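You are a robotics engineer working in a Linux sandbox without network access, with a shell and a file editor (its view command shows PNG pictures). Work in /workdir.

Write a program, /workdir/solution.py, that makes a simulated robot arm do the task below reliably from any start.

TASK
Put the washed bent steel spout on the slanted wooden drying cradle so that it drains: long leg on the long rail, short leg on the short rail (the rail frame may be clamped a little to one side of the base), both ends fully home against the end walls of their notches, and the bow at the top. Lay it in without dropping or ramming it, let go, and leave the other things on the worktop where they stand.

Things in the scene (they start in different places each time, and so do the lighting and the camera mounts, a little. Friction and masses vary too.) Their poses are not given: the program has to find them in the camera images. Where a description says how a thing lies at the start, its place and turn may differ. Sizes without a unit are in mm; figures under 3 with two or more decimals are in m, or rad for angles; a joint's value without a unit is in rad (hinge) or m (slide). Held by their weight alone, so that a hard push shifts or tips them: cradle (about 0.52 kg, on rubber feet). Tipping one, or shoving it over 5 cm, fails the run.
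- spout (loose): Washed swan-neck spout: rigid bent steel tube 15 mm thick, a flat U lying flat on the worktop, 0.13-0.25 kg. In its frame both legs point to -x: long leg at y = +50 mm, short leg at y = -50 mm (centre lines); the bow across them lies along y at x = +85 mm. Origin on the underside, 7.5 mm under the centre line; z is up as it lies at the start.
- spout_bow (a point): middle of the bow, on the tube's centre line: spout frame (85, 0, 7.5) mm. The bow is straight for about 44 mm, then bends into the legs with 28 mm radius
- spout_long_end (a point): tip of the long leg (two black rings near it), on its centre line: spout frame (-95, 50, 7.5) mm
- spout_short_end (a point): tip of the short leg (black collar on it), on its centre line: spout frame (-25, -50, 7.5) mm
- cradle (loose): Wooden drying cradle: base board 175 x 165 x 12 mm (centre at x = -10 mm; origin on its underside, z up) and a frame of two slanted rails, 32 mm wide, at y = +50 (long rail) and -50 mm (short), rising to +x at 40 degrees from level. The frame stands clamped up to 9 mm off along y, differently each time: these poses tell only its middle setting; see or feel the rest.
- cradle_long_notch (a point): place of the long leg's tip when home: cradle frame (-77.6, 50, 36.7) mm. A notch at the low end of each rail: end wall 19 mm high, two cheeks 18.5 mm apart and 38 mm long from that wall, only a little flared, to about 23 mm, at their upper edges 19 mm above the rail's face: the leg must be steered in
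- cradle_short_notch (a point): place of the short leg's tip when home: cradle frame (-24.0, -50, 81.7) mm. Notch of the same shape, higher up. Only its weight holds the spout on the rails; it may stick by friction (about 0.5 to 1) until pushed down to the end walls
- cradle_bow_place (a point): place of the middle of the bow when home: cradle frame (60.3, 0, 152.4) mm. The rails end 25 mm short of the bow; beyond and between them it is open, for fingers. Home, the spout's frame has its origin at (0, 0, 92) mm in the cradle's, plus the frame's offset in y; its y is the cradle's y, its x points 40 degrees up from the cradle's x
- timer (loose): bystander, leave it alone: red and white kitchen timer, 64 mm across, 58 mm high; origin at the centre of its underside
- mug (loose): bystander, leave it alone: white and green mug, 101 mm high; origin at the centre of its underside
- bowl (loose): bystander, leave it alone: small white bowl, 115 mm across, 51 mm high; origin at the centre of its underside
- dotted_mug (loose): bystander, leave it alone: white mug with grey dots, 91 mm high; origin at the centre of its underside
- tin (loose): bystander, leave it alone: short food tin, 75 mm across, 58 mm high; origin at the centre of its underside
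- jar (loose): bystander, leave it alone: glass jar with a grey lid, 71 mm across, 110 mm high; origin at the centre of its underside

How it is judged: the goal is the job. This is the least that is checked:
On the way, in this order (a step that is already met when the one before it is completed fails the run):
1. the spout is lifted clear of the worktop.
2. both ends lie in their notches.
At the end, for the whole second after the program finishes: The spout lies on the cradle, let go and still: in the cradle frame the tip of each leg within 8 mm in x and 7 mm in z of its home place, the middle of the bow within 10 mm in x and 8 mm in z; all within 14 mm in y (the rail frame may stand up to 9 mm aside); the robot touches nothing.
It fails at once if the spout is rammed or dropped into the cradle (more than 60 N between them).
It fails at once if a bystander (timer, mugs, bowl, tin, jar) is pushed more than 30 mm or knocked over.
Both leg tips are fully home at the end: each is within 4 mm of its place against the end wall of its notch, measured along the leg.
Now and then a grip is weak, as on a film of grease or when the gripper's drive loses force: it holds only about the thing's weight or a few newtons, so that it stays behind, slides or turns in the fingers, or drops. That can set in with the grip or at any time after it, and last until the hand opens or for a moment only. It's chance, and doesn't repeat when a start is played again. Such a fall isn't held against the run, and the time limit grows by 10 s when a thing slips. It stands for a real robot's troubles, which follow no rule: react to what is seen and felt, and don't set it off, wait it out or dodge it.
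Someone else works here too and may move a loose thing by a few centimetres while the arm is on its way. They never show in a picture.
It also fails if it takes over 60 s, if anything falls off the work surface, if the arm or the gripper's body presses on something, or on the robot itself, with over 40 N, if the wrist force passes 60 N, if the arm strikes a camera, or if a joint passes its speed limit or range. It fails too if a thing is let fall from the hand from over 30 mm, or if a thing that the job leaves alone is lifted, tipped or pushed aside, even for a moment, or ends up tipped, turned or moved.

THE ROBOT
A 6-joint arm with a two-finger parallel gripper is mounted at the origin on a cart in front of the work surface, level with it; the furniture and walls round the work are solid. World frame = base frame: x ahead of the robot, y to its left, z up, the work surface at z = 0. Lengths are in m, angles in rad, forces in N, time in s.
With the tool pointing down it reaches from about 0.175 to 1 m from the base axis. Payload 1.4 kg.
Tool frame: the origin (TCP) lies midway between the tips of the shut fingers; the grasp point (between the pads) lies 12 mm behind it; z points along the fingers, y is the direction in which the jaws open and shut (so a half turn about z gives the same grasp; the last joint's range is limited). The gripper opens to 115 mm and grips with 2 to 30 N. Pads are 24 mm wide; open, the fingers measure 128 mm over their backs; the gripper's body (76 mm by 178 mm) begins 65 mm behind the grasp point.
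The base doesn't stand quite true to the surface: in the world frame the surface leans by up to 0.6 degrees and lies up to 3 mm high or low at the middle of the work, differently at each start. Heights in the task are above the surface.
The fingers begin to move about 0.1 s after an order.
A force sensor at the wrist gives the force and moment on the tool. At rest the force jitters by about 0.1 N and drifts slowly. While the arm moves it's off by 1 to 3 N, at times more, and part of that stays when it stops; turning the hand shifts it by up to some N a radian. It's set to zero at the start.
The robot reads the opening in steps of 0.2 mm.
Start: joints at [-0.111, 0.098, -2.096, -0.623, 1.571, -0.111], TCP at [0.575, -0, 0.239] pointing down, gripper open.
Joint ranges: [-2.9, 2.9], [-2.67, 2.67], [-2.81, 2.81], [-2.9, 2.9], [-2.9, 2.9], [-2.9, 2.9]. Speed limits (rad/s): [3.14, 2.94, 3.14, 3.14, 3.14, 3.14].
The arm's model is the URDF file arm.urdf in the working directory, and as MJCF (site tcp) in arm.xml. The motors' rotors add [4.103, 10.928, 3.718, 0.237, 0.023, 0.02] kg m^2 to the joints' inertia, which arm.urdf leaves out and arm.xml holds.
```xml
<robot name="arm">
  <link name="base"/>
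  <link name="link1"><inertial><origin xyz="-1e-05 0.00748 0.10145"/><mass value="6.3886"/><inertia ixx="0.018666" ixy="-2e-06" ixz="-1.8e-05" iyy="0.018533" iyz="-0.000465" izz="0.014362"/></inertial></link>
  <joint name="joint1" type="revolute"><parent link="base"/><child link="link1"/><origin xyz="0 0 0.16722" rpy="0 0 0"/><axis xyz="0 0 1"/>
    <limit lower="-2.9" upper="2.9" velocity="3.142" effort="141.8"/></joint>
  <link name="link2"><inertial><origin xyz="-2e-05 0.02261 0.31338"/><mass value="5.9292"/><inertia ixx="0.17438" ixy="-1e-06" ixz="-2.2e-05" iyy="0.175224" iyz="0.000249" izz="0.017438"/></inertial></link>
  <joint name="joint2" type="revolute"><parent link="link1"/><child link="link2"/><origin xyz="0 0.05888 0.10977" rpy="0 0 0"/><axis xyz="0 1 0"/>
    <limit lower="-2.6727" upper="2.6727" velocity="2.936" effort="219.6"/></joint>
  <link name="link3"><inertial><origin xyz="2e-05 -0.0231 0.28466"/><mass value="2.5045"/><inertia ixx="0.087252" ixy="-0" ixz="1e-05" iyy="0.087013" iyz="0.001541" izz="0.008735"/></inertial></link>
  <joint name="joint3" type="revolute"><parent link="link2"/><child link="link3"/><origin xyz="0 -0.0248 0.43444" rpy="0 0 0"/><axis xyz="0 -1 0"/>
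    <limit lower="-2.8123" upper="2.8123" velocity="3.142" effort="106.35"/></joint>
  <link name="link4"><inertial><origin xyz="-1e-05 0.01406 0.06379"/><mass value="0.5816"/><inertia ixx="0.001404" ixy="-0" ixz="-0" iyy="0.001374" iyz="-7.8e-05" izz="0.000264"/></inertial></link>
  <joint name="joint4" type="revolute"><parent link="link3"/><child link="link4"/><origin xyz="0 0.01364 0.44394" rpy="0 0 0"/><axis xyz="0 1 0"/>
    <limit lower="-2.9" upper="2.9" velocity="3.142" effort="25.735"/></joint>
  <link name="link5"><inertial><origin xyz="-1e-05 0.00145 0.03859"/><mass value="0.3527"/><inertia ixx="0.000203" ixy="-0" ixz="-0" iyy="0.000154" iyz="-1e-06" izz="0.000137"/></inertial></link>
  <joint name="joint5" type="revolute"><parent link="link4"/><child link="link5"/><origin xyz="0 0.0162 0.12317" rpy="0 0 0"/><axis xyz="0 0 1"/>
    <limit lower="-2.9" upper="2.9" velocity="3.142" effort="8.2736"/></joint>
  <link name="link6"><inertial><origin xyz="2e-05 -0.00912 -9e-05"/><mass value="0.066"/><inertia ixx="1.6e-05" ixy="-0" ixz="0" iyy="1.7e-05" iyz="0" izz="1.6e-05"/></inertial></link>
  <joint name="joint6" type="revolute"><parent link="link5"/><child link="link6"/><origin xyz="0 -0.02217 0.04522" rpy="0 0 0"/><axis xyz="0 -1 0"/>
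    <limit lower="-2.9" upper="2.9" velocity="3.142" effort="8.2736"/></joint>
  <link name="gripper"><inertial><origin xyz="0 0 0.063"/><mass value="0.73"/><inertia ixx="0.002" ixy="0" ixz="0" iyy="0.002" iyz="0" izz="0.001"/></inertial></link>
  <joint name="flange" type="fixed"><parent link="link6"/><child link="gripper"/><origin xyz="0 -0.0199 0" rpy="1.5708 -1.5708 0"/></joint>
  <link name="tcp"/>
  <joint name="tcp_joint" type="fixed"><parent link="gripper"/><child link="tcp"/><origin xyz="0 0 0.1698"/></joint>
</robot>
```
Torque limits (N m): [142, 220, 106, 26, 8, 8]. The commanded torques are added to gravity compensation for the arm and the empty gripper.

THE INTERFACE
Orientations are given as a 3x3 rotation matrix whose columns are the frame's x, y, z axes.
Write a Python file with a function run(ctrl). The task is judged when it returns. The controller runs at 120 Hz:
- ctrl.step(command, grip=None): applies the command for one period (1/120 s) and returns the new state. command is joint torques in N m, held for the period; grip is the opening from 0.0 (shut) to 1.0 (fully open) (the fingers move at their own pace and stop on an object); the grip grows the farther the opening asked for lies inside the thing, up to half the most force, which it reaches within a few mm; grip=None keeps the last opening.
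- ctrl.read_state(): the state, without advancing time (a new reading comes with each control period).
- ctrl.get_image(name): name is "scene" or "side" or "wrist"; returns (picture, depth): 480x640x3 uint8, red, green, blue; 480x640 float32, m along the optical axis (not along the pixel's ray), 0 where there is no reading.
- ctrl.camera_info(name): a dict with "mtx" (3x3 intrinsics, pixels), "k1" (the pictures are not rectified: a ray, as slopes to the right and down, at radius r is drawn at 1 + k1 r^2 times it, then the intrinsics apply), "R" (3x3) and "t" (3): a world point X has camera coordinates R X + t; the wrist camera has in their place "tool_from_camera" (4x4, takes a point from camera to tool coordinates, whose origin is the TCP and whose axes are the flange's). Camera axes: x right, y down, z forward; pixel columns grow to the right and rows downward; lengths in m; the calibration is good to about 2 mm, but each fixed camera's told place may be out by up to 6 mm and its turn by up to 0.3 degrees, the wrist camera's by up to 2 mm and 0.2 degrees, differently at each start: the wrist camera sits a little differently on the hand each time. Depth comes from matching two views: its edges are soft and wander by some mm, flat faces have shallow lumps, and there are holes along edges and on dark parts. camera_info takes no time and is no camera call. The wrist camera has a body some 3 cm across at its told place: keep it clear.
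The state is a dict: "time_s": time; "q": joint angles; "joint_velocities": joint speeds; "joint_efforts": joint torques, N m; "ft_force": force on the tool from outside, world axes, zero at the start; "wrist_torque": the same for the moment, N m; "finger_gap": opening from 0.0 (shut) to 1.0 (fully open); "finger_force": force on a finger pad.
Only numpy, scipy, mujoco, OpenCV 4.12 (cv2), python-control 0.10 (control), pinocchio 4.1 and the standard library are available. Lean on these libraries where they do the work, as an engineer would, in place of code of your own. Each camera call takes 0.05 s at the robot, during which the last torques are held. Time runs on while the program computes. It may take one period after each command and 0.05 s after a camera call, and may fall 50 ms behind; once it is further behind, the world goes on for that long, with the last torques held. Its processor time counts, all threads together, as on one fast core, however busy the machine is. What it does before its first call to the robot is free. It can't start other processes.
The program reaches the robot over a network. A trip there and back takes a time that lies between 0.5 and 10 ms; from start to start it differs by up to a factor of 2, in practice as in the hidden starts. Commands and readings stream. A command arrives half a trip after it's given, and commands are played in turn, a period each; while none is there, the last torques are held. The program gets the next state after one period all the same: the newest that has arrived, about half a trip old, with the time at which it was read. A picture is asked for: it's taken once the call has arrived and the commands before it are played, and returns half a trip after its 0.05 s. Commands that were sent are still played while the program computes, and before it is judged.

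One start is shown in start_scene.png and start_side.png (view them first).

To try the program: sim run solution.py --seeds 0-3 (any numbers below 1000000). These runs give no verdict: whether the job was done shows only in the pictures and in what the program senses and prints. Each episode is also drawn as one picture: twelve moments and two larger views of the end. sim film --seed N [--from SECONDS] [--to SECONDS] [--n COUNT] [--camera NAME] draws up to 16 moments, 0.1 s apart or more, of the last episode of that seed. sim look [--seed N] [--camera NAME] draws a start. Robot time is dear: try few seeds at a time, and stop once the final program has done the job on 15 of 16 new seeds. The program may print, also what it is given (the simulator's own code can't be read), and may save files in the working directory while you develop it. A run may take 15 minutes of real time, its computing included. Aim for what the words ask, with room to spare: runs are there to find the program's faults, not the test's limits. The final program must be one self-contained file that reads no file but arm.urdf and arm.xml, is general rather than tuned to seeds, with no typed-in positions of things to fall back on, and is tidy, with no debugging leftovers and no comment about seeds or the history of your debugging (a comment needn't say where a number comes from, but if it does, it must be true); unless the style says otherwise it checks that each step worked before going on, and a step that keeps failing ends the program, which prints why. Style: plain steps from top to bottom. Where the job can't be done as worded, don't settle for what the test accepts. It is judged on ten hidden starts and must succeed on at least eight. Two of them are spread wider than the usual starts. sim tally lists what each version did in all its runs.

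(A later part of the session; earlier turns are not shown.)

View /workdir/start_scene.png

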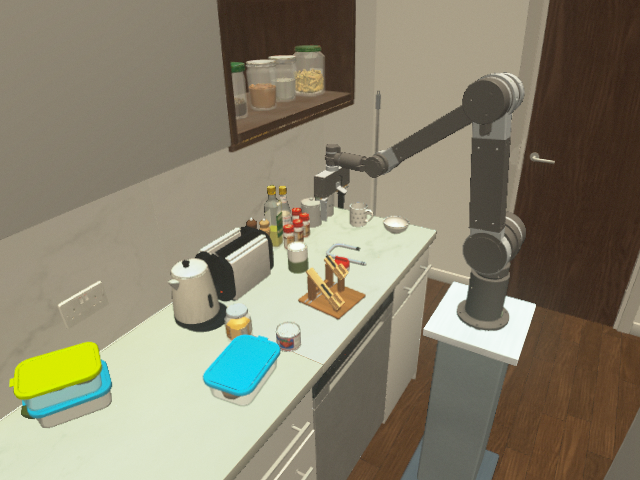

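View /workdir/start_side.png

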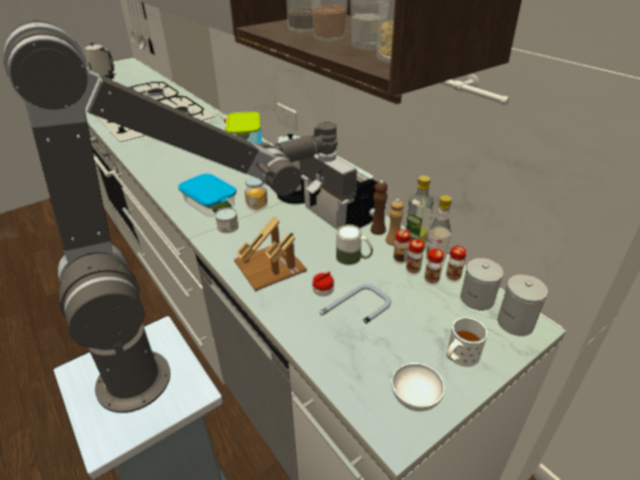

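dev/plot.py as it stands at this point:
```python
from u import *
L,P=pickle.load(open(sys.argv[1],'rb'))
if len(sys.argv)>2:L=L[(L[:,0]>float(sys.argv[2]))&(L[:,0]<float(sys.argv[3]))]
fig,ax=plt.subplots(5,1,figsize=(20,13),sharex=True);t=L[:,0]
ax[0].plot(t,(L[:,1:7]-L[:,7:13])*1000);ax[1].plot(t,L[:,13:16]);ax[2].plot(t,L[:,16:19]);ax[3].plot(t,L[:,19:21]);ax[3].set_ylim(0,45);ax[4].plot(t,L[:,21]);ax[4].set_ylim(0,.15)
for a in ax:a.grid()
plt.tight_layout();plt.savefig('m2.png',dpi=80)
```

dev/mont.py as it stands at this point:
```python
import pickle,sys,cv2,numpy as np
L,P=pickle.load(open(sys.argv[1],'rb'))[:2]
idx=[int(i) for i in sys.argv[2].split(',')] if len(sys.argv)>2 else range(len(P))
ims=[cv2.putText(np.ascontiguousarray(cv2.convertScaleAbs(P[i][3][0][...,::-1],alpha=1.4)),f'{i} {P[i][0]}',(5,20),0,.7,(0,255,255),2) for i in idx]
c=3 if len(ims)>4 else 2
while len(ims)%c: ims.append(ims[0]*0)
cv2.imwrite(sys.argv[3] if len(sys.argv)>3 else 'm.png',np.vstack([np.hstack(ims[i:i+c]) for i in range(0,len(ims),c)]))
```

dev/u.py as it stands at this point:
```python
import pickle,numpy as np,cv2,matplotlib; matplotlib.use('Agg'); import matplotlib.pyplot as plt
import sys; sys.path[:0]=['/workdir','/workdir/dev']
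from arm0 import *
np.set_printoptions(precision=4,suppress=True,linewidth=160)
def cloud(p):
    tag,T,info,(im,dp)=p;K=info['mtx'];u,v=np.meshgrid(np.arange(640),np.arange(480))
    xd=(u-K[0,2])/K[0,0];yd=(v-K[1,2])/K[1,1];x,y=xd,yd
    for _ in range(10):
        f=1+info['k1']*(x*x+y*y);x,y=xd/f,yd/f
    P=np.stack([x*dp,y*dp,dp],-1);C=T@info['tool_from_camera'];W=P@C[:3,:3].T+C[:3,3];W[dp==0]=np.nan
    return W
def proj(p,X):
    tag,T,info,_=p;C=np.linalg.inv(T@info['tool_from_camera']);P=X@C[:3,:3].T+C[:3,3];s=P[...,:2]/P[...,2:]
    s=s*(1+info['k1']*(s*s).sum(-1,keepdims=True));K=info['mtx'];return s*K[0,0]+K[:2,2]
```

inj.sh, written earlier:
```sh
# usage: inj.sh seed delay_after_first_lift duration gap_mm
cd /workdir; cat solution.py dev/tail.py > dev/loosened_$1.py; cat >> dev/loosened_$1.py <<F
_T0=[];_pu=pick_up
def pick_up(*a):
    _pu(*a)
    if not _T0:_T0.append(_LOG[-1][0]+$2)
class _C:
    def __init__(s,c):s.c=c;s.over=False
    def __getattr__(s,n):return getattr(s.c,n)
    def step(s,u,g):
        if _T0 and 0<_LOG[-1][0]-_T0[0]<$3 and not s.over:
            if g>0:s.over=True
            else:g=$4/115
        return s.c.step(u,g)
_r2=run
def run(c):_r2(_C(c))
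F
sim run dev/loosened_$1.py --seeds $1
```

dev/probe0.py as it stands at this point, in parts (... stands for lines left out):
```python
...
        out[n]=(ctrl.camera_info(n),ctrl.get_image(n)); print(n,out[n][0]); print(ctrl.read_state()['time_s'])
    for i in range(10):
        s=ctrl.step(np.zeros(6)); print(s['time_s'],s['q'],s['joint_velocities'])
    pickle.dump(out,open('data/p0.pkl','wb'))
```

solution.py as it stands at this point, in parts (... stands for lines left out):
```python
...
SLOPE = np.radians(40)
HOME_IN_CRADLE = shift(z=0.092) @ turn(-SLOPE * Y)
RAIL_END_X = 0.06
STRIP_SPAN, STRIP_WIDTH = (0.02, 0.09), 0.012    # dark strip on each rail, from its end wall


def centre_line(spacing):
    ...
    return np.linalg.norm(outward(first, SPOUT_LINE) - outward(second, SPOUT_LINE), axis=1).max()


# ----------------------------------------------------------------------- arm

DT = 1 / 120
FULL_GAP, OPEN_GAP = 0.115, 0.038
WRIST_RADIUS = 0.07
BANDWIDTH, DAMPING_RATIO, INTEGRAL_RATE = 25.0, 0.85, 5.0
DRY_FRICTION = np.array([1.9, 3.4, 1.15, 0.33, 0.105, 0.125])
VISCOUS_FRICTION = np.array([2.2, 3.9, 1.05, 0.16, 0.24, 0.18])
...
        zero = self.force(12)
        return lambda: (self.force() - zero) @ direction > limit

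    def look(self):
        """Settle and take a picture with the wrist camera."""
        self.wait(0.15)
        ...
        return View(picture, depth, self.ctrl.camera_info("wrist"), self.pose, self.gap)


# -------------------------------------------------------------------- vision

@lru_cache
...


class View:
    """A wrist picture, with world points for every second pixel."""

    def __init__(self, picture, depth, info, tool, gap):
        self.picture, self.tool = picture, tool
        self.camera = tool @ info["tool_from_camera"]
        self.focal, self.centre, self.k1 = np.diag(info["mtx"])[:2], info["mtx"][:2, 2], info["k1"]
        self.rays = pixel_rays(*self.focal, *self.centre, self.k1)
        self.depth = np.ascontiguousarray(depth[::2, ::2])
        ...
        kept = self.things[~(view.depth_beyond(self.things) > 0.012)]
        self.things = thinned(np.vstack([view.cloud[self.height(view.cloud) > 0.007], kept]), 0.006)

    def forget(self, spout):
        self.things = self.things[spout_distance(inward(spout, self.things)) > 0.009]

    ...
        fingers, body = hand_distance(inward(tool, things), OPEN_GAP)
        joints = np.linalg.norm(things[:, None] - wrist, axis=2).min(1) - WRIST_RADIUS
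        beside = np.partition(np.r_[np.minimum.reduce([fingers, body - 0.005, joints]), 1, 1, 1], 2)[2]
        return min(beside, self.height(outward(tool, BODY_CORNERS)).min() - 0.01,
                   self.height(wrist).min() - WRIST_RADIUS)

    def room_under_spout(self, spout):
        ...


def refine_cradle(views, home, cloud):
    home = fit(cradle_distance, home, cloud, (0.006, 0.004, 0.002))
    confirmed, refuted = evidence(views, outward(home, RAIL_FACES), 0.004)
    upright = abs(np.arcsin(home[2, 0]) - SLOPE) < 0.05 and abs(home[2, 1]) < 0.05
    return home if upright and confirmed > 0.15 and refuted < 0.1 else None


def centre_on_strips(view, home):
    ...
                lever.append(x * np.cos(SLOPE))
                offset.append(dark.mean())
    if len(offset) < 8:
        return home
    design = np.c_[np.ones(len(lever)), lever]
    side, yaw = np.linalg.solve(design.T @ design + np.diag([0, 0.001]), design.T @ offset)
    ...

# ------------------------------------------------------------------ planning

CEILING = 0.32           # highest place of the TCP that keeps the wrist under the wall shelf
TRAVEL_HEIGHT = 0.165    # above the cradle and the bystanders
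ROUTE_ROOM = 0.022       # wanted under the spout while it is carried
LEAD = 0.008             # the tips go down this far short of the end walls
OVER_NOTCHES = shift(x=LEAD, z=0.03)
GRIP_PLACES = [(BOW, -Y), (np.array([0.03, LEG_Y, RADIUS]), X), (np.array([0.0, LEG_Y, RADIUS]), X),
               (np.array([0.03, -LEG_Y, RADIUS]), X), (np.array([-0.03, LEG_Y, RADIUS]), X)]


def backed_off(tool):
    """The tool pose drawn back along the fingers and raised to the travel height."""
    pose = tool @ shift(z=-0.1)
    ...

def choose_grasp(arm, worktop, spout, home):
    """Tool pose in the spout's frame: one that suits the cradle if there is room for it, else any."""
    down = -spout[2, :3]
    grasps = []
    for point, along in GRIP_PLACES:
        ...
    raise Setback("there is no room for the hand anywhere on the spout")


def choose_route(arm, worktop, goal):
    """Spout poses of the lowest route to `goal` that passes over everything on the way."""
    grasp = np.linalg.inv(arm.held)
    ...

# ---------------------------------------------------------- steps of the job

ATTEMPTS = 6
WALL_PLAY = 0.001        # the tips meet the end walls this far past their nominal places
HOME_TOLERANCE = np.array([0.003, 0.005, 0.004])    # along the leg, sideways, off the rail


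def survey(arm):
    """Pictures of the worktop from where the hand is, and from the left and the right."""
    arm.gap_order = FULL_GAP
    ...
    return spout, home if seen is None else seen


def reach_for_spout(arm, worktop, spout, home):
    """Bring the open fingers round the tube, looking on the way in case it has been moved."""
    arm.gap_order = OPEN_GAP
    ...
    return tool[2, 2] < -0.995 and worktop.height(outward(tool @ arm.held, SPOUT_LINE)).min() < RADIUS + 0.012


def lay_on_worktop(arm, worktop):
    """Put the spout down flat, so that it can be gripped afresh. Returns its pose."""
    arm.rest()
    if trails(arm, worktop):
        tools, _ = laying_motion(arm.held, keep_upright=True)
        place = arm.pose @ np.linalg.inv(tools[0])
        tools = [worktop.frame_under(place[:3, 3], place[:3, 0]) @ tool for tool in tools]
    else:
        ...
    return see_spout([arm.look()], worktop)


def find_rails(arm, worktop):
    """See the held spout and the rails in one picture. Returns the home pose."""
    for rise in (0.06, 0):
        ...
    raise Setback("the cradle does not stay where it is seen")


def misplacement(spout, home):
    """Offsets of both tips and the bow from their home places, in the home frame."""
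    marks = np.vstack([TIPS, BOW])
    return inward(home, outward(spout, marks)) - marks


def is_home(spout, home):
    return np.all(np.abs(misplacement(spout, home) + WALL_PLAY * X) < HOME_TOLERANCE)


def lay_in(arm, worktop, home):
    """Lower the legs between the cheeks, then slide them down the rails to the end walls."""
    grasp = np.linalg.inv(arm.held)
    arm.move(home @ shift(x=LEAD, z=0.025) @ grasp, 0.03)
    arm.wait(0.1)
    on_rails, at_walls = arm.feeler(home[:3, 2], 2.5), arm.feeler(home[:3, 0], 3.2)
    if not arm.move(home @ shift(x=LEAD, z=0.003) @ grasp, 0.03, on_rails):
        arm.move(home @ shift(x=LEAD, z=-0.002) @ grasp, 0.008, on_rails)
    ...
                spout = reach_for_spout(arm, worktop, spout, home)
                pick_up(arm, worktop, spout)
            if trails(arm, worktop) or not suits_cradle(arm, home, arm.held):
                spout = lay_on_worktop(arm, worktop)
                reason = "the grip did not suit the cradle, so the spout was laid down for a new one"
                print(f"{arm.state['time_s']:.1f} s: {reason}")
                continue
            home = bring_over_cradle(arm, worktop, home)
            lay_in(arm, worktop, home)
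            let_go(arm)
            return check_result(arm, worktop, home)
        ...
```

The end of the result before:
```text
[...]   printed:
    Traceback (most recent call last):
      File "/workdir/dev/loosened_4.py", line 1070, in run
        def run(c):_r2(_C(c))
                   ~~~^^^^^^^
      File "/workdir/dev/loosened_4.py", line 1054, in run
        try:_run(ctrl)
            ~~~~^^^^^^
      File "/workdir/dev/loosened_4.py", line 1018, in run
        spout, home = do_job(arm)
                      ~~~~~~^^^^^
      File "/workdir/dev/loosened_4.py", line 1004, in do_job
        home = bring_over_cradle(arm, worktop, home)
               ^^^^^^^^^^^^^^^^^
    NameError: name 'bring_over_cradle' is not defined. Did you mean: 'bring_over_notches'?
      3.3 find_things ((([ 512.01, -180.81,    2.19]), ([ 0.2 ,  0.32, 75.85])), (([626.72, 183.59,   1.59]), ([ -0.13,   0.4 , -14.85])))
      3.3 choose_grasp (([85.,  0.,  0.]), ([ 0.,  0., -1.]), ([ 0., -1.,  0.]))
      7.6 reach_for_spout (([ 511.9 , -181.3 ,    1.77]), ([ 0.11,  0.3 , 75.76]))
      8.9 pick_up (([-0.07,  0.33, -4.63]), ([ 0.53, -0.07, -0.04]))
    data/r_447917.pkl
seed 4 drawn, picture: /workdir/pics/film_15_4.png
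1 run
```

```bash
cd /workdir; sed -i 's/bring_over_cradle/bring_over_notches/' solution.py; wc -l solution.py; python3 -m pyflakes solution.py; sh dev/inj.sh 4 1.6 0.4 15.1; sh dev/inj.sh 7 2.0 0.4 15.1
```

```text
1024 solution.py
seed 4: ran (25.85 s, 0.67 s of it while the program computed)
  peaks (forces smoothed over 0.04 s; joint_speed as a share of its limit): {'wrist_N': 6.72, 'joint_speed': 0.56}
  printed:
      3.3 find_things ((([ 512.01, -180.81,    2.19]), ([ 0.2 ,  0.32, 75.85])), (([626.72, 183.59,   1.59]), ([ -0.13,   0.4 , -14.85])))
      3.3 choose_grasp (([85.,  0.,  0.]), ([ 0.,  0., -1.]), ([ 0., -1.,  0.]))
      7.6 reach_for_spout (([ 511.84, -181.42,    1.79]), ([ 0.11,  0.3 , 75.69]))
    9.5 s: the spout slipped as it was lifted
      11.7 find_again (([ 511.68, -181.59,    2.05]), ([ 0.14,  0.38, 75.49]))
      11.7 choose_grasp (([85.,  0.,  0.]), ([ 0.,  0., -1.]), ([ 0., -1.,  0.]))
      15.7 reach_for_spout (([ 511.76, -181.81,    1.82]), ([ 0.16,  0.32, 75.86]))
      16.9 pick_up (([-0.13,  0.23, -4.61]), ([ 0.36, -0.03, -0.07]))
      16.9 choose_route [0.131, 0.179]
    19.2 s: the spout has slipped out of the fingers
      21.5 find_again (([562.32,  -2.69,   1.39]), ([-0.08,  0.33, 44.31]))
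    21.6 s: there is no room for the hand anywhere on the spout
      22.4 find_again (([562.48,  -2.06,   1.47]), ([-0.21,  0.27, 44.34]))
    22.5 s: there is no room for the hand anywhere on the spout
      23.4 find_again (([562.76,  -1.57,   1.36]), ([ 0.14,  0.27, 44.02]))
    23.4 s: there is no room for the hand anywhere on the spout
      24.3 find_again (([562.68,  -1.95,   1.39]), ([-0.18,  0.33, 43.96]))
    24.3 s: there is no room for the hand anywhere on the spout
    Stopped: 6 attempts failed; in the last, there is no room for the hand anywhere on the spout.
    data/r_447917.pkl
seed 4 drawn, picture: /workdir/pics/film_16_4.png
1 run
seed 7: ran (64.48 s, 0.55 s of it while the program computed)
  peaks (forces smoothed over 0.04 s; joint_speed as a share of its limit): {'wrist_N': 45.52, 'joint_speed': 0.6}
  printed:
      3.3 find_things ((([446.91, 194.45,   1.01]), ([  0.01,  -0.52, 119.72])), (([ 538.39, -109.83,   -0.51]), ([ 0.53, -0.29, 14.71])))
      3.3 choose_grasp (([85.,  0.,  0.]), ([ 0.,  0., -1.]), ([ 0., -1.,  0.]))
      8.5 reach_for_spout (([446.75, 195.4 ,   1.22]), ([ -0.01,  -0.57, 119.68]))
      9.8 pick_up (([ 0.03, -0.47, -6.13]), ([0.59, 0.11, 0.13]))
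      9.8 choose_route [0.13, 0.176]
    12.4 s: the spout has slipped out of the fingers
      14.7 find_again (([507.95,  98.47,  42.97]), ([-67.56, 143.05, -45.35]))
      14.7 choose_grasp (([85.,  0., 15.]), ([0., 0., 1.]), ([ 0., -1.,  0.]))
      19.9 reach_for_spout (([508.01,  98.26,  43.91]), ([-67.57, 143.17, -45.03]))
      21.2 pick_up (([ 0.01, -0.84, -9.58]), ([179.47,   0.13,   0.29]))
      21.2 choose_route [0.143, 0.122]
      31.0 lay_on_worktop 
    31.0 s: the grip did not suit the cradle, so the spout was laid down for a new one
      31.0 choose_grasp (([85.,  0.,  0.]), ([ 0.,  0., -1.]), ([ 0., -1.,  0.]))
      34.5 reach_for_spout (([496.32, 200.26,   1.55]), ([ 0.22, -0.43, 80.68]))
    37.2 s: the spout slipped as it was lifted
      39.5 find_again (([496.16, 200.65,   0.91]), ([ 0.12, -0.56, 80.51]))
      39.5 choose_grasp (([85.,  0.,  0.]), ([ 0.,  0., -1.]), ([ 0., -1.,  0.]))
      43.8 reach_for_spout (([496.67, 200.95,   1.5 ]), ([ 0.25, -0.46, 80.63]))
    45.7 s: the spout slipped as it was lifted
      47.9 find_again (([496.27, 201.56,   1.05]), ([ 0.17, -0.4 , 80.42]))
      47.9 choose_grasp (([85.,  0.,  0.]), ([ 0.,  0., -1.]), ([ 0., -1.,  0.]))
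      52.1 reach_for_spout (([496.88, 201.77,   1.45]), ([ 0.23, -0.54, 80.88]))
      53.3 pick_up (([ 0.15, -0.32, -6.14]), ([0.53, 0.07, 0.06]))
      53.3 choose_route [0.131, 0.176]
      56.3 check_grip (([ 0.03, -0.49, -6.08]), ([0.46, 0.13, 0.03]))
      56.3 centre_on_strips [4.56 4.56 4.57]
      56.3 find_rails (([ 538.46, -112.71,   -0.64]), ([ 0.55, -0.24, 15.09]))
      57.6 check_grip (([ 0.09, -0.24, -6.15]), ([ 0.41,  0.1 , -0.02]))
      57.6 centre_on_strips [ 0.19  0.1  -0.04]
      57.6 find_rails (([ 538.83, -113.07,   -0.11]), ([ 0.4 , -0.32, 15.05]))
      57.6 bring_over_notches [ 0.21 -0.17  0.66  0.47  0.01  0.64  0.34  0.3   0.89]
      61.2 check_grip (([ 0.27, -0.17, -6.16]), ([0.26, 0.18, 0.08]))
      61.2 lay_in [-0.27  0.51  0.01 -0.36  0.44  0.01 -0.32  0.34  0.19]
      63.0 check_result (([-0.57,  0.65,  0.55, -1.01,  0.34,  0.5 , -0.79, -0.16, -0.34]), 'cradle', ([ 0.01, -0.13, -0.43]))
    Done: the tips are seen -0.6 and -1.0 mm from their places along the legs.
    data/r_437456.pkl
seed 7 drawn, picture: /workdir/pics/film_17_7.png
1 run
```

```bash
cd /workdir; cp data/r_437456.pkl data/flip.pkl; cp data/r_447917.pkl data/noroom.pkl; python3 dev/plot.py data/flip.pkl 19 47; python3 -c "
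import pickle
for f in ('flip','noroom'):print([(i,p[0]) for i,p in enumerate(pickle.load(open(f'data/{f}.pkl','rb'))[1])])"; python3 dev/mont.py data/flip.pkl 7,11,14,18,23,24; sim film --seed 7 --from 22 --to 30.5 --n 16 --camera scene
```

View /workdir/m2.png

View /workdir/m.png

View /workdir/pics/part_2_7.png

View /workdir/pics/film_16_4.png

```text
[(0, 'find_things 0.1'), (1, 'find_things 1.5'), (2, 'find_things 3.3'), (3, 'choose_grasp 5.5'), (4, 'choose_grasp 6.7'), (5, 'pick_up 9.8'), (6, 'check_grip 12.4'), (7, 'find_again 14.7'), (8, 'choose_grasp 16.7'), (9, 'choose_grasp 17.9'), (10, 'pick_up 21.2'), (11, 'choose_route 31.0'), (12, 'choose_grasp 31.5'), (13, 'choose_grasp 32.7'), (14, 'pick_up 35.8'), (15, 'find_again 39.5'), (16, 'choose_grasp 40.7'), (17, 'choose_grasp 42.0'), (18, 'pick_up 45.1'), (19, 'find_again 47.9'), (20, 'choose_grasp 49.0'), (21, 'choose_grasp 50.3'), (22, 'pick_up 53.3'), (23, 'check_grip 56.3'), (24, 'check_grip 57.6'), (25, 'check_grip 61.2'), (26, 'check_result 63.0')]
[(0, 'find_things 0.1'), (1, 'find_things 1.5'), (2, 'find_things 3.3'), (3, 'choose_grasp 4.8'), (4, 'choose_grasp 6.1'), (5, 'pick_up 8.9'), (6, 'find_again 11.7'), (7, 'choose_grasp 12.8'), (8, 'choose_grasp 14.1'), (9, 'pick_up 16.9'), (10, 'check_grip 19.1'), (11, 'find_again 21.5'), (12, 'find_again 22.4'), (13, 'find_again 23.4'), (14, 'find_again 24.3')]
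picture: /workdir/pics/part_2_7.png
```

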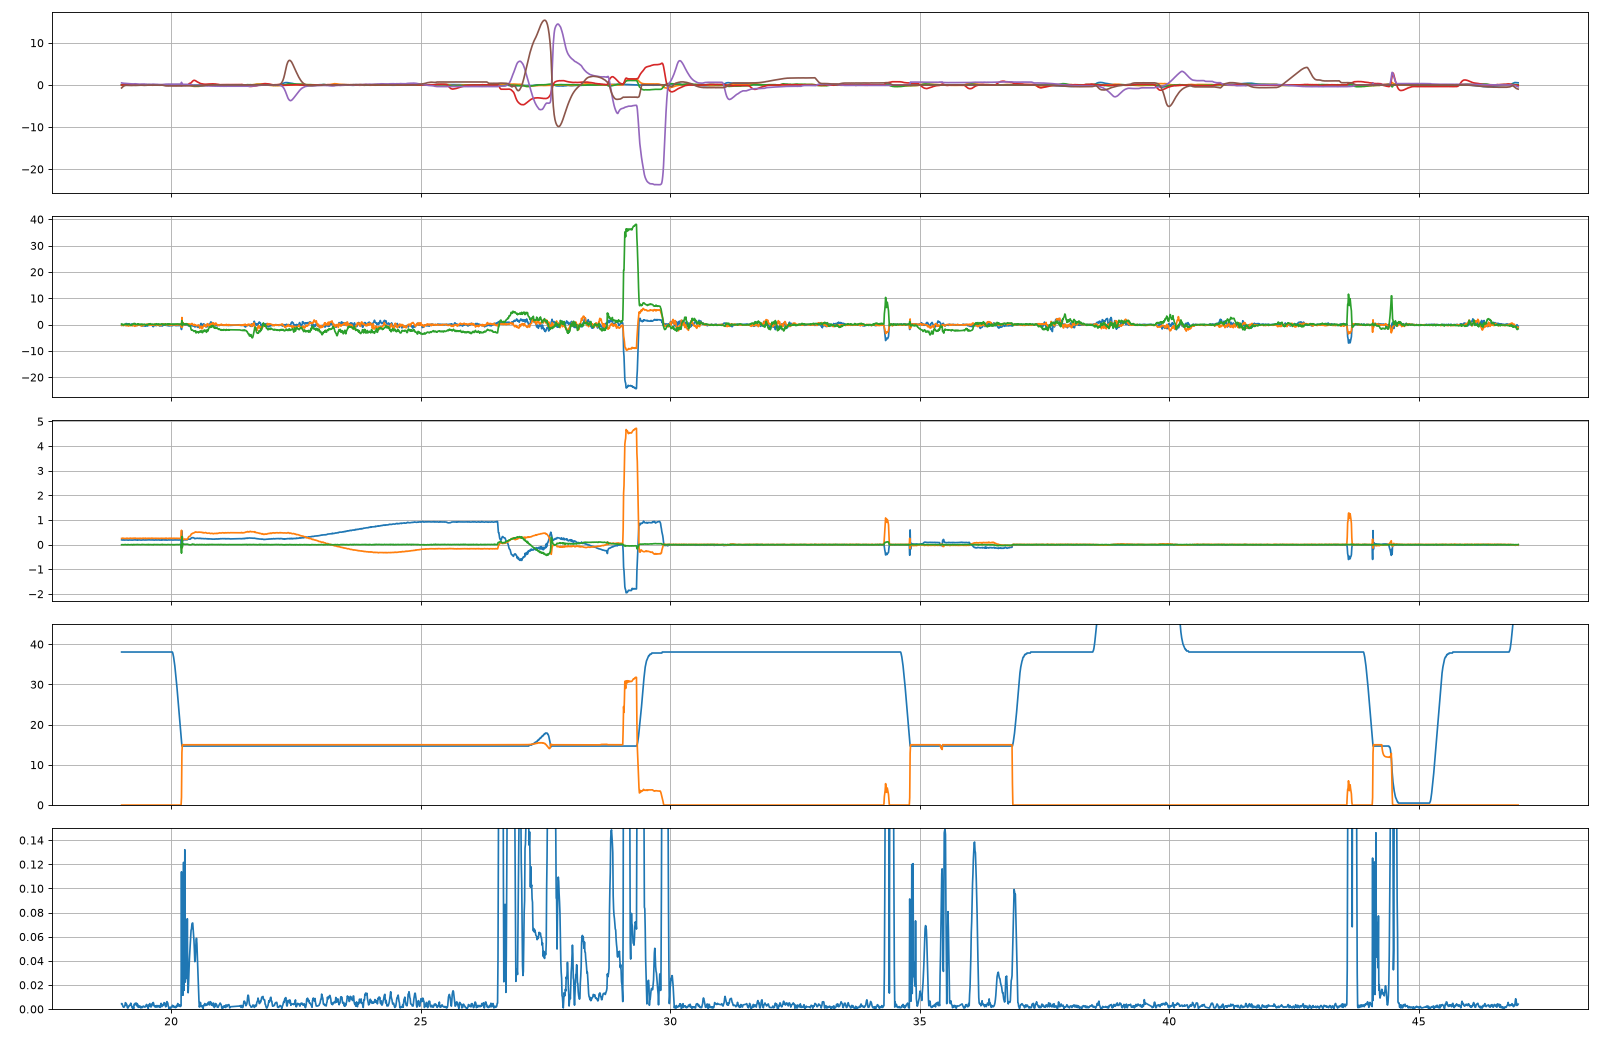

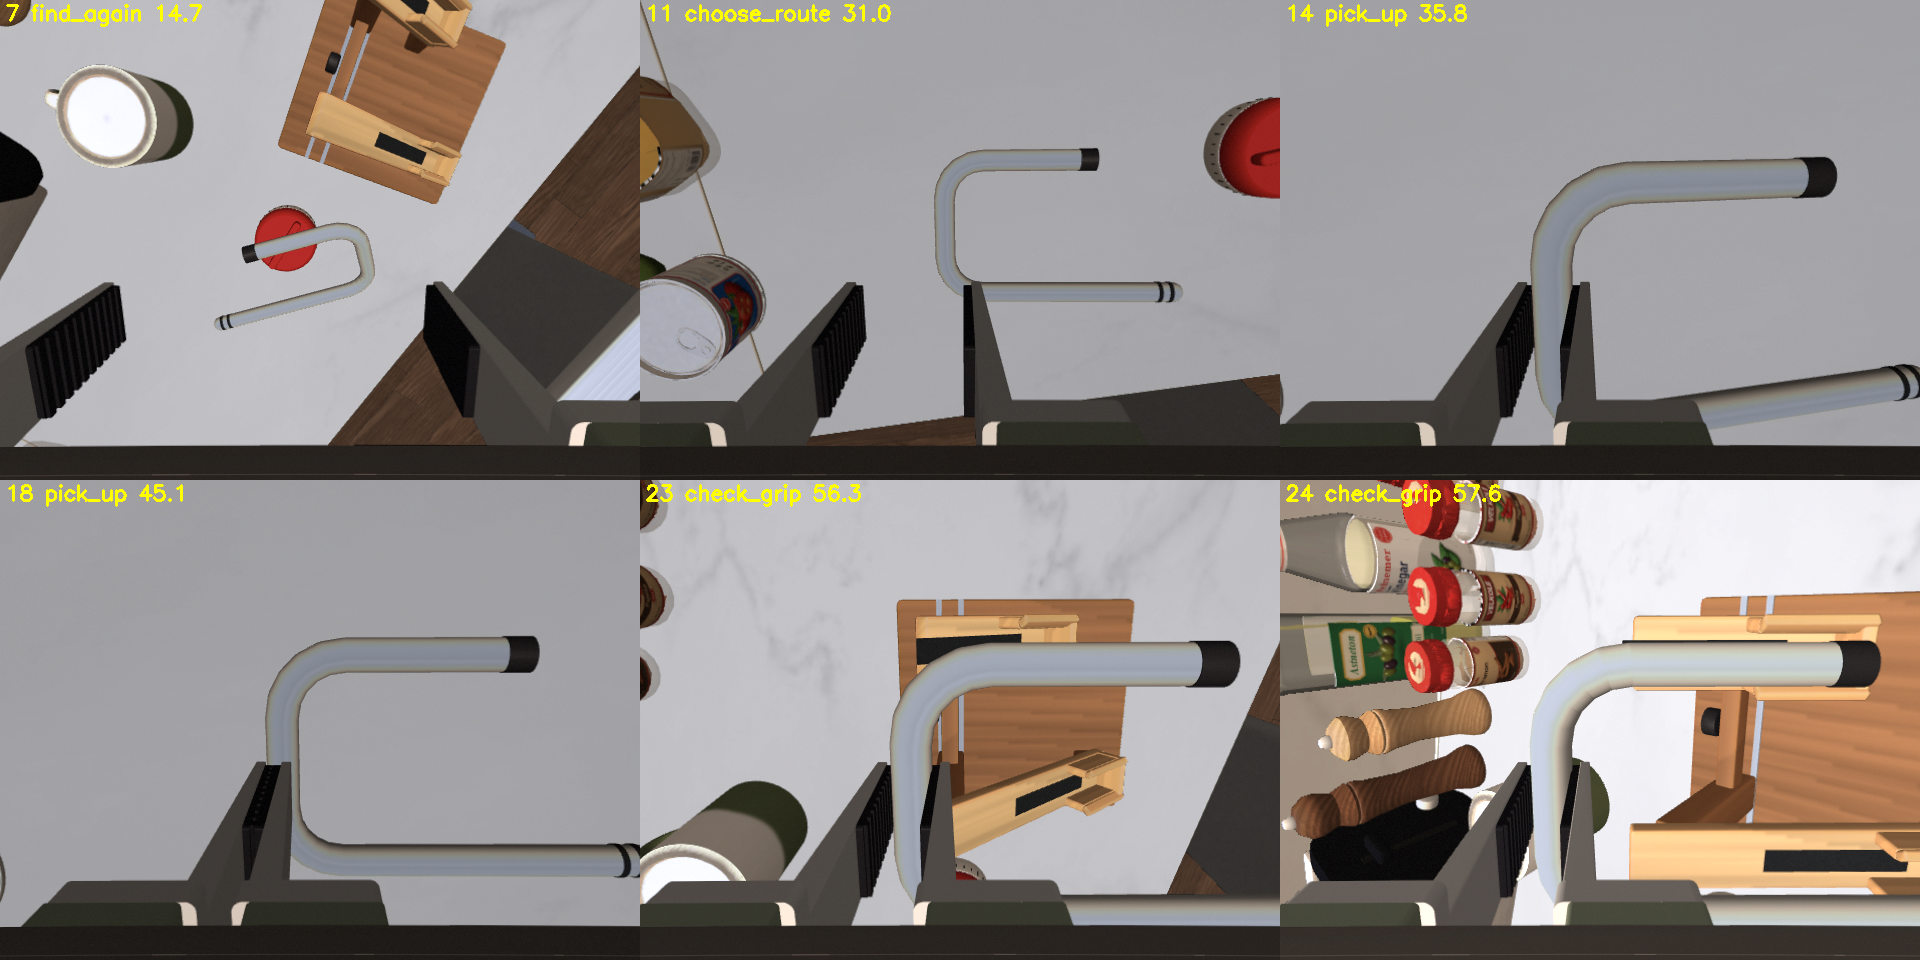

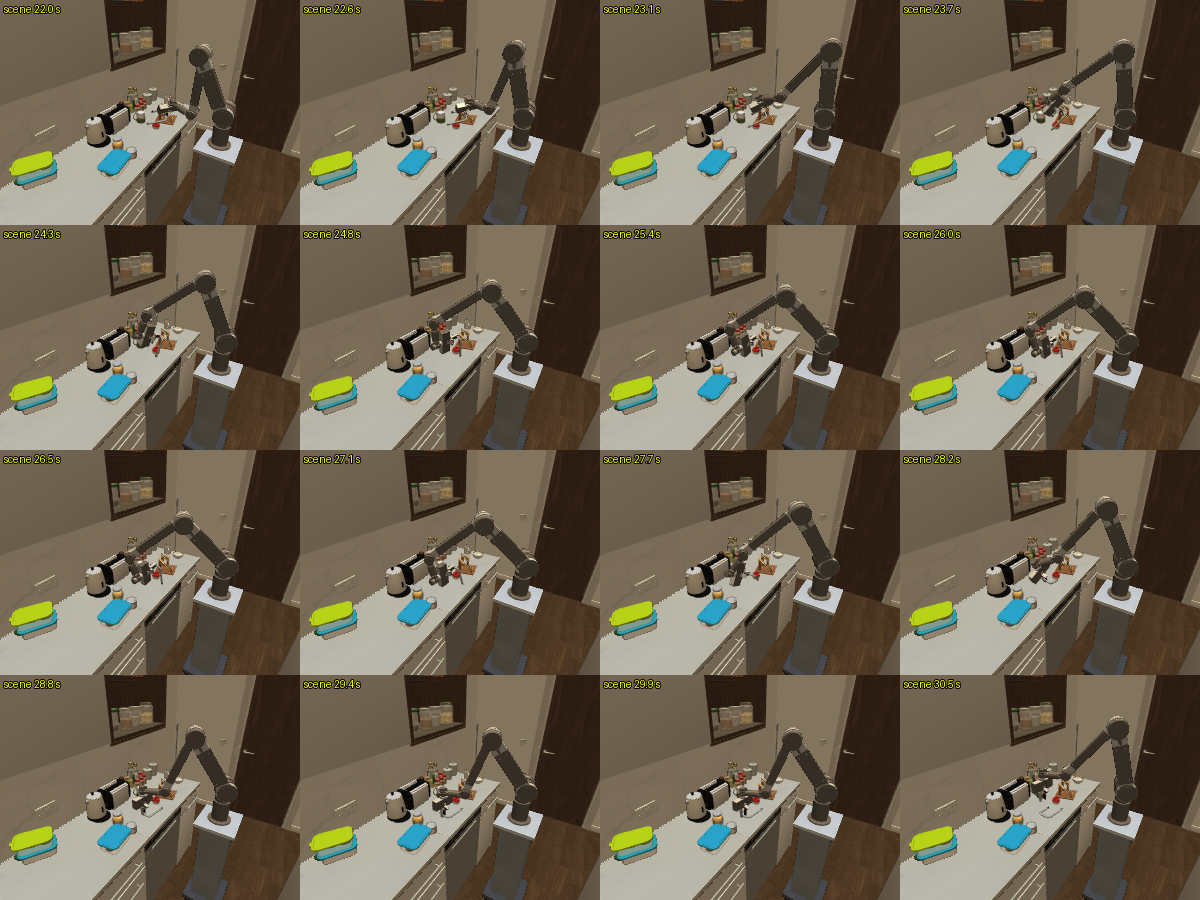

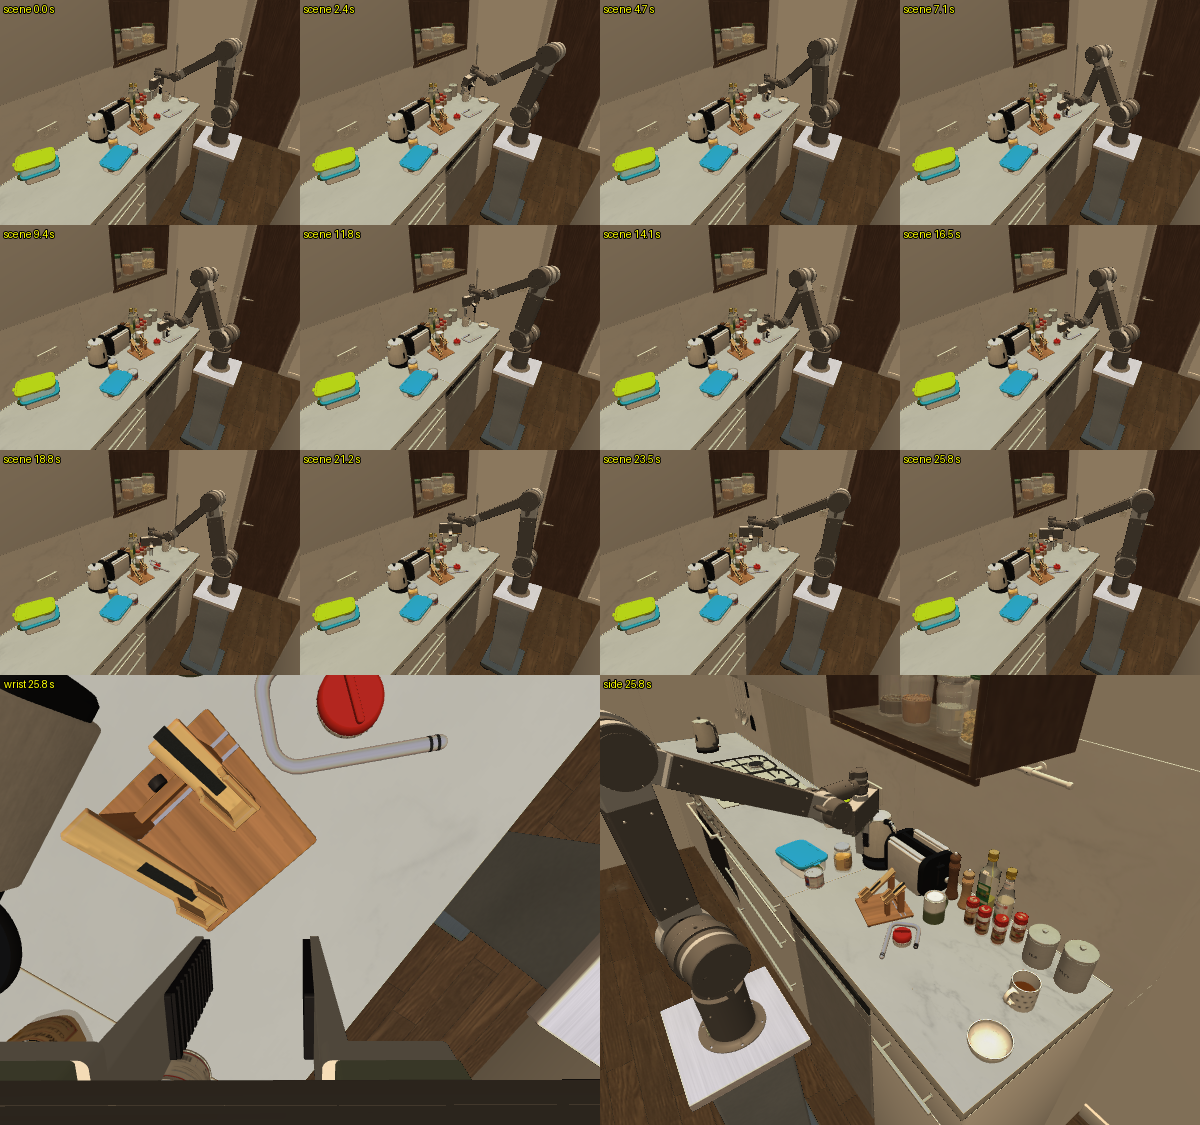

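```bash
cd /workdir; python3 - <<'E'
exec(open('dev/ed.py').read())
r("0.115, 0.038","0.115, 0.029")
between("GRIP_PLACES = ","def backed_off",'''# Points on the centre line, with the tube's direction there; the best balanced come first.
GRIP_PLACES = ([(BOW + y * Y, -Y) for y in (0, 0.009, -0.009)]
               + [(np.array([x, y, RADIUS]), X) for x in (0.03, 0.045, 0.01, -0.01, -0.03, -0.045, -0.06, -0.075)
                  for tip, y, _ in TIPS if x > tip + 0.012])


''')
r("CEILING = 0.32           # highest place of the TCP that keeps the wrist under the wall shelf","CEILING = 0.31           # highest place of the TCP that keeps the wrist within the headroom")
r("WRIST_RADIUS = 0.07\n","WRIST_RADIUS, BASE_RADIUS = 0.07, 0.09\nHEADROOM = 0.6           # under the wall cupboards\n")
r('''                   self.height(wrist).min() - WRIST_RADIUS)''','''                   np.min([self.height(wrist), HEADROOM - wrist[:, 2], from_base]) - WRIST_RADIUS)''')
r('''        return min(beside,''','''        from_base = np.linalg.norm(wrist[:, :2], axis=1) - BASE_RADIUS
        return min(beside,''')
# fixed cameras
between("    def look(self):","# -------------------------------------------------------------------- vision",'''    def look(self, camera="wrist"):
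        """Settle and take a picture."""
        self.wait(0.15)
        self.rest()
        picture, depth = self.ctrl.get_image(camera)
        self.state = self.ctrl.read_state()
        return View(picture, depth, self.ctrl.camera_info(camera), self.pose, self.gap)


''')
r('"""A wrist picture, with','"""A picture, with')
r('''        self.camera = tool @ info["tool_from_camera"]
''','''        if "tool_from_camera" in info:
            self.camera = tool @ info["tool_from_camera"]
        else:
            self.camera = frame(-info["t"] @ info["R"], info["R"][2], info["R"][0])
''')
r('''    def forget(self''','''    def add_background(self, view):
        """Add the tall things beyond the hand, whose tops only the fixed cameras see."""
        heights = self.height(view.cloud)
        tall = (heights > 0.115) & (heights < 0.4) & (view.cloud[:, 0] > view.tool[0, 3] + 0.13)
        self.things = np.vstack([self.things, thinned(view.cloud[tall], 0.015)])

    def forget(self''')
r('''    home = fit(cradle_distance, home, cloud, (0.006, 0.004, 0.002))
''','''    """Fit the rails near `home`. Flat faces hardly pull the fit sideways, so that way is searched."""
    cloud = cloud[np.linalg.norm(cloud - home[:3, 3], axis=1) < 0.16]
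    home = fit(cradle_distance, home, cloud, (0.006, 0.003))
    local = inward(home, cloud[::3])
    local = local[np.abs(local[:, 2] - 0.01) < 0.013]
    side = max(np.arange(-0.012, 0.0121, 0.001), key=lambda y: np.sum(np.abs(cradle_distance(local - y * Y)) < 0.0015))
    home = fit(cradle_distance, home @ shift(y=side), cloud, (0.004, 0.002))
''')
between("    down = -spout[2, :3]","def choose_route",'''    down, makeshift = -spout[2, :3], None
    for point, along in GRIP_PLACES:
        if makeshift is not None and point[0] < BOW_X:
            break
        square, steepest = np.copysign(1, down[2]) * Z, unit(down - (down @ along) * along)
        approaches = [square] if square @ steepest > 0.99 else [square, square + steepest, steepest]
        lines = [(approach, along) for approach in approaches]
        if abs(down @ along) > 0.4:
            lines.append((steepest + down, along))
        for (approach, hint), side in product(lines, (1, -1)):
            grasp = frame(point, approach, side * hint) @ shift(z=RADIUS)
            tool = spout @ grasp
            if tool[2, 2] < -0.5 and all(has_room(arm, worktop, pose)
                                         for pose in (tool, tool @ shift(z=-0.04), backed_off(tool))):
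                if suits_cradle(arm, home, np.linalg.inv(grasp)):
                    return grasp
                makeshift = grasp if makeshift is None else makeshift
    if makeshift is None:
        raise Setback("there is no room for the hand anywhere on the spout")
    return makeshift


''')
r('''        lines = [(approach, along) for approach in approaches]
        if abs(down @ along) > 0.4:
            lines.append((steepest + down, along))
        for (approach, hint), side in product(lines, (1, -1)):
            grasp = frame(point, approach, side * hint)''','''        if abs(down @ along) > 0.4:
            approaches.append(steepest + down)
        for approach, side in product(approaches, (1, -1)):
            grasp = frame(point, approach, side * along)''')
between("def survey(arm):","def reach_for_spout",'''def sweep(arm, places):
    """Pictures from high over the given places, beginning on the side where the hand is."""
    arm.gap_order = FULL_GAP
    side = np.copysign(1, arm.pose[1, 3])
    for x, y in places:
        arm.move(frame(np.array([x, side * y, 0.29]), 0.36 * X - Z, X), 0.55)
        yield arm.look()


def find_things(arm):
    """Returns the worktop and the poses of the spout (None if it was not seen) and of its home."""
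    background = [arm.look("side"), arm.look("scene")]
    views = [arm.look(), *sweep(arm, SHORT_SWEEP)]
    worktop = Worktop(views)
    for view in background:
        worktop.add_background(view)
    spout, home = see_spout(views, worktop), see_cradle(views, worktop)
    if home is None:
        home = see_cradle(list(sweep(arm, WIDE_SWEEP)), worktop)
    if home is None:
        raise Setback("the cradle is not to be seen")
    return worktop, spout, home


def widening_looks(arm):
    """Pictures from just above where the empty hand is, from higher up, and then from all over."""
    if arm.pose[2, 3] < 0.22:
        arm.move(backed_off(arm.pose @ shift(z=0.02)))
        yield arm.look()
    tool = arm.pose
    x_axis = turn(np.clip(np.arctan2(tool[1, 0], tool[0, 0]), -1.9, 1.9) * Z)[:3, 0]
    arm.gap_order = FULL_GAP
    arm.move(frame(np.r_[tool[:2, 3], 0.29], -Z, x_axis))
    yield arm.look()
    yield from sweep(arm, WIDE_SWEEP)


def find_again(arm, worktop, home):
    """Open the hand and look for the spout. Returns its pose and the home pose."""
    arm.held = None
    if arm.gap_order == 0:
        arm.set_gap(max(OPEN_GAP, arm.gap + 0.012))
    views = []
    for view in widening_looks(arm):
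        views = views[-2:] + [view]
        worktop.update(view)
        spout = see_spout(views, worktop)
        if spout is not None:
            seen = see_cradle(views, worktop) if spout_travel(spout, home) < 0.05 else None
            return spout, home if seen is None else seen
    raise Setback("the spout is not to be seen")


''')
r("ATTEMPTS = 6\n","ATTEMPTS = 8\nSHORT_SWEEP = [(0.5, 0.24), (0.5, -0.24)]\nWIDE_SWEEP = [(0.43, 0.1), (0.43, 0.36), (0.56, 0.0), (0.43, -0.15), (0.45, -0.36)]\n")
between('''    """Put the spout down flat, so''',"def find_rails",'''    """Put the spout down flat, so that it can be gripped afresh."""
    arm.rest()
    if trails(arm, worktop):
        tools, _ = laying_motion(arm.held, keep_upright=True)
        place = arm.pose @ np.linalg.inv(tools[0])
        tools = [worktop.frame_under(place[:3, 3], place[:3, 0]) @ tool for tool in tools]
    else:
        tools = choose_free_place(arm, worktop)
        carry(arm, worktop, shift(z=0.025) @ tools[0] @ arm.held)
        arm.wait(0.1)
    pressing = arm.feeler(Z, 12)
    spare = max(0.006 - worktop.height(tools[-1][:3, 3]), 0.003)
    if len(tools) == 1:
        arm.move(shift(z=spare) @ tools[0], 0.04, arm.feeler(Z, 4))
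    else:
        arm.move(tools[0], 0.03, arm.feeler(Z, 3))
        felt = arm.kinematics(arm.target)[0][2, 3] - tools[0][2, 3]
        path = [arm.solve(shift(z=lift) @ tool) for lift, tool in zip(np.linspace(felt, spare, len(tools)), tools)]
        if any(q is None for q in path) or np.abs(np.diff(path, axis=0)).max() > 1:
            raise Setback("the arm cannot follow the spout down")
        arm.follow(np.array([arm.target] + path[1:]), 0.12, pressing)
    if worktop.height(arm.pose[:3, 3]) > 0.02:
        raise Setback("the spout did not come down to the worktop")
    arm.move(shift(z=-0.004) @ arm.pose, 0.01, arm.feeler(Z, 2))


''')
r('''                spout = lay_on_worktop(arm, worktop)
                reason = "the grip did not suit the cradle, so the spout was laid down for a new one"
                print(f"{arm.state['time_s']:.1f} s: {reason}")
                continue
            home = bring_over_notches(arm, worktop, home)
''','''                lay_on_worktop(arm, worktop)
                let_go(arm)
                raise Setback("the grip did not suit the cradle, so the spout was laid down for a new one")
            if not between_cheeks(arm.pose @ arm.held, home):
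                home = bring_over_notches(arm, worktop, home)
''')
r('''    arm.move(home @ shift(x=LEAD, z=0.025) @ grasp, 0.03)
''','')
r('''< 0.008:
            return home''','''< 0.008:
            arm.move(home @ OVER_NOTCHES @ shift(z=-0.005) @ np.linalg.inv(arm.held), 0.03)
            return home''')
between("def misplacement(","def lay_in(","")
r('''# ----------------------------------------------------------------------- arm''','''def misplacement(spout, home):
    """Offsets of both tips and the bow from their home places, in the home frame."""
    marks = np.vstack([TIPS, BOW])
    return inward(home, outward(spout, marks)) - marks


def between_cheeks(spout, home):
    along, aside, above = misplacement(spout, home)[:2].T
    return np.all((along > -0.003) & (along < 0.025) & (np.abs(aside) < 0.004) & (above < 0.015))


def is_home(spout, home):
    return np.all(np.abs(misplacement(spout, home) + WALL_PLAY * X) < HOME_TOLERANCE)


# ----------------------------------------------------------------------- arm''')
i=s.index("WALL_PLAY = ");j=s.index("\n\n",i)+1;blk=s[i:j];r(blk,"");r("from its end wall\n","from its end wall\n"+blk)
E
cat > dev/t7.py <<'E'
from u import pickle,np,plt,sys
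import solution as S,time
np.set_printoptions(precision=3)
class C: read_state=lambda s:dict(q=np.array([-0.111,0.098,-2.096,-0.623,1.571,-0.111]))
arm=S.Arm(C())
def load(f):
    L,P=pickle.load(open(f'data/{f}.pkl','rb'));V=[S.View(*p[3],p[2],p[1],p[4]) for p in P];return V,S.Worktop(V[:3])
V,w=load('flip');h=S.see_cradle([V[24]],w);t=time.time();print(S.misplacement(S.see_cradle([V[23]],w),h)*1e3,time.time()-t)
V,w=load('noroom');h=S.see_cradle(V[:3],w);w.forget(S.see_spout(V[:3],w));w.update(V[11]);s=S.see_spout([V[11]],w);w.forget(s);t=time.time()
for p,a in S.GRIP_PLACES:print(p,[(lambda q:None if q is None else round(w.room_round_hand(arm,q),4))(arm.solve(s@S.frame(p,-S.Z,k*a)@S.shift(z=S.RADIUS))) for k in (1,-1)])
print(S.choose_grasp(arm,w,s,h),time.time()-t)
fig,ax=plt.subplots(2,2,figsize=(16,12));v=V[1];X=S.inward(v.tool,v.points[(v.depth.ravel()>0)&(v.depth.ravel()<.19)])*1e3
ax[0,0].plot(X[:,1],X[:,2],'.',ms=1);ax[0,1].plot(X[:,0],X[:,2],'.',ms=1)
o=pickle.load(open('data/p0.pkl','rb'));w.things=np.empty((0,3))
for n in ('side','scene'):w.add_background(S.View(*o[n][1],o[n][0],arm.pose,.115))
print(len(w.things));T=w.things[abs(w.things[:,1])<.7];ax[1,0].scatter(T[:,1],T[:,0],c=T[:,2],s=4);ax[1,1].plot(T[:,0],T[:,2],'.',ms=2)
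for a in ax.flat:a.grid();a.set_aspect(1)
plt.tight_layout();plt.savefig('m.png',dpi=80)
E
python3 -m pyflakes solution.py; OPENBLAS_NUM_THREADS=1 python3 dev/t7.py
```

View /workdir/m.png

```text
[[-0.394  0.425 -0.186]
 [-0.567  0.304 -0.205]
 [-0.481  0.115 -0.365]] 0.03397393226623535
[0.085 0.    0.007] [np.float64(-0.0278), np.float64(-0.0278)]
[0.085 0.009 0.007] [np.float64(-0.0355), np.float64(-0.0355)]
[ 0.085 -0.009  0.007] [np.float64(-0.0188), np.float64(-0.0188)]
[0.03  0.05  0.007] [np.float64(-0.0012), np.float64(-0.0012)]
[ 0.03  -0.05   0.007] [np.float64(-0.0064), np.float64(-0.0064)]
[0.045 0.05  0.007] [np.float64(0.0038), np.float64(0.0038)]
[ 0.045 -0.05   0.007] [np.float64(0.0032), np.float64(0.0032)]
[0.01  0.05  0.007] [np.float64(-0.0056), np.float64(-0.0056)]
[ 0.01  -0.05   0.007] [np.float64(-0.0098), np.float64(-0.0098)]
[-0.01   0.05   0.007] [np.float64(-0.0049), np.float64(-0.0049)]
[-0.01  -0.05   0.007] [np.float64(-0.0085), np.float64(-0.0085)]
[-0.03   0.05   0.007] [np.float64(0.0007), np.float64(0.0007)]
[-0.045  0.05   0.007] [np.float64(0.0067), np.float64(0.0067)]
[-0.06   0.05   0.007] [np.float64(0.0186), np.float64(0.0186)]
[-0.075  0.05   0.007] [np.float64(0.0254), np.float64(0.0254)]
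[[ 1.     0.     0.     0.045]
 [ 0.    -1.     0.     0.05 ]
 [ 0.     0.    -1.     0.   ]
 [ 0.     0.     0.     1.   ]] 0.08562493324279785
7446
```

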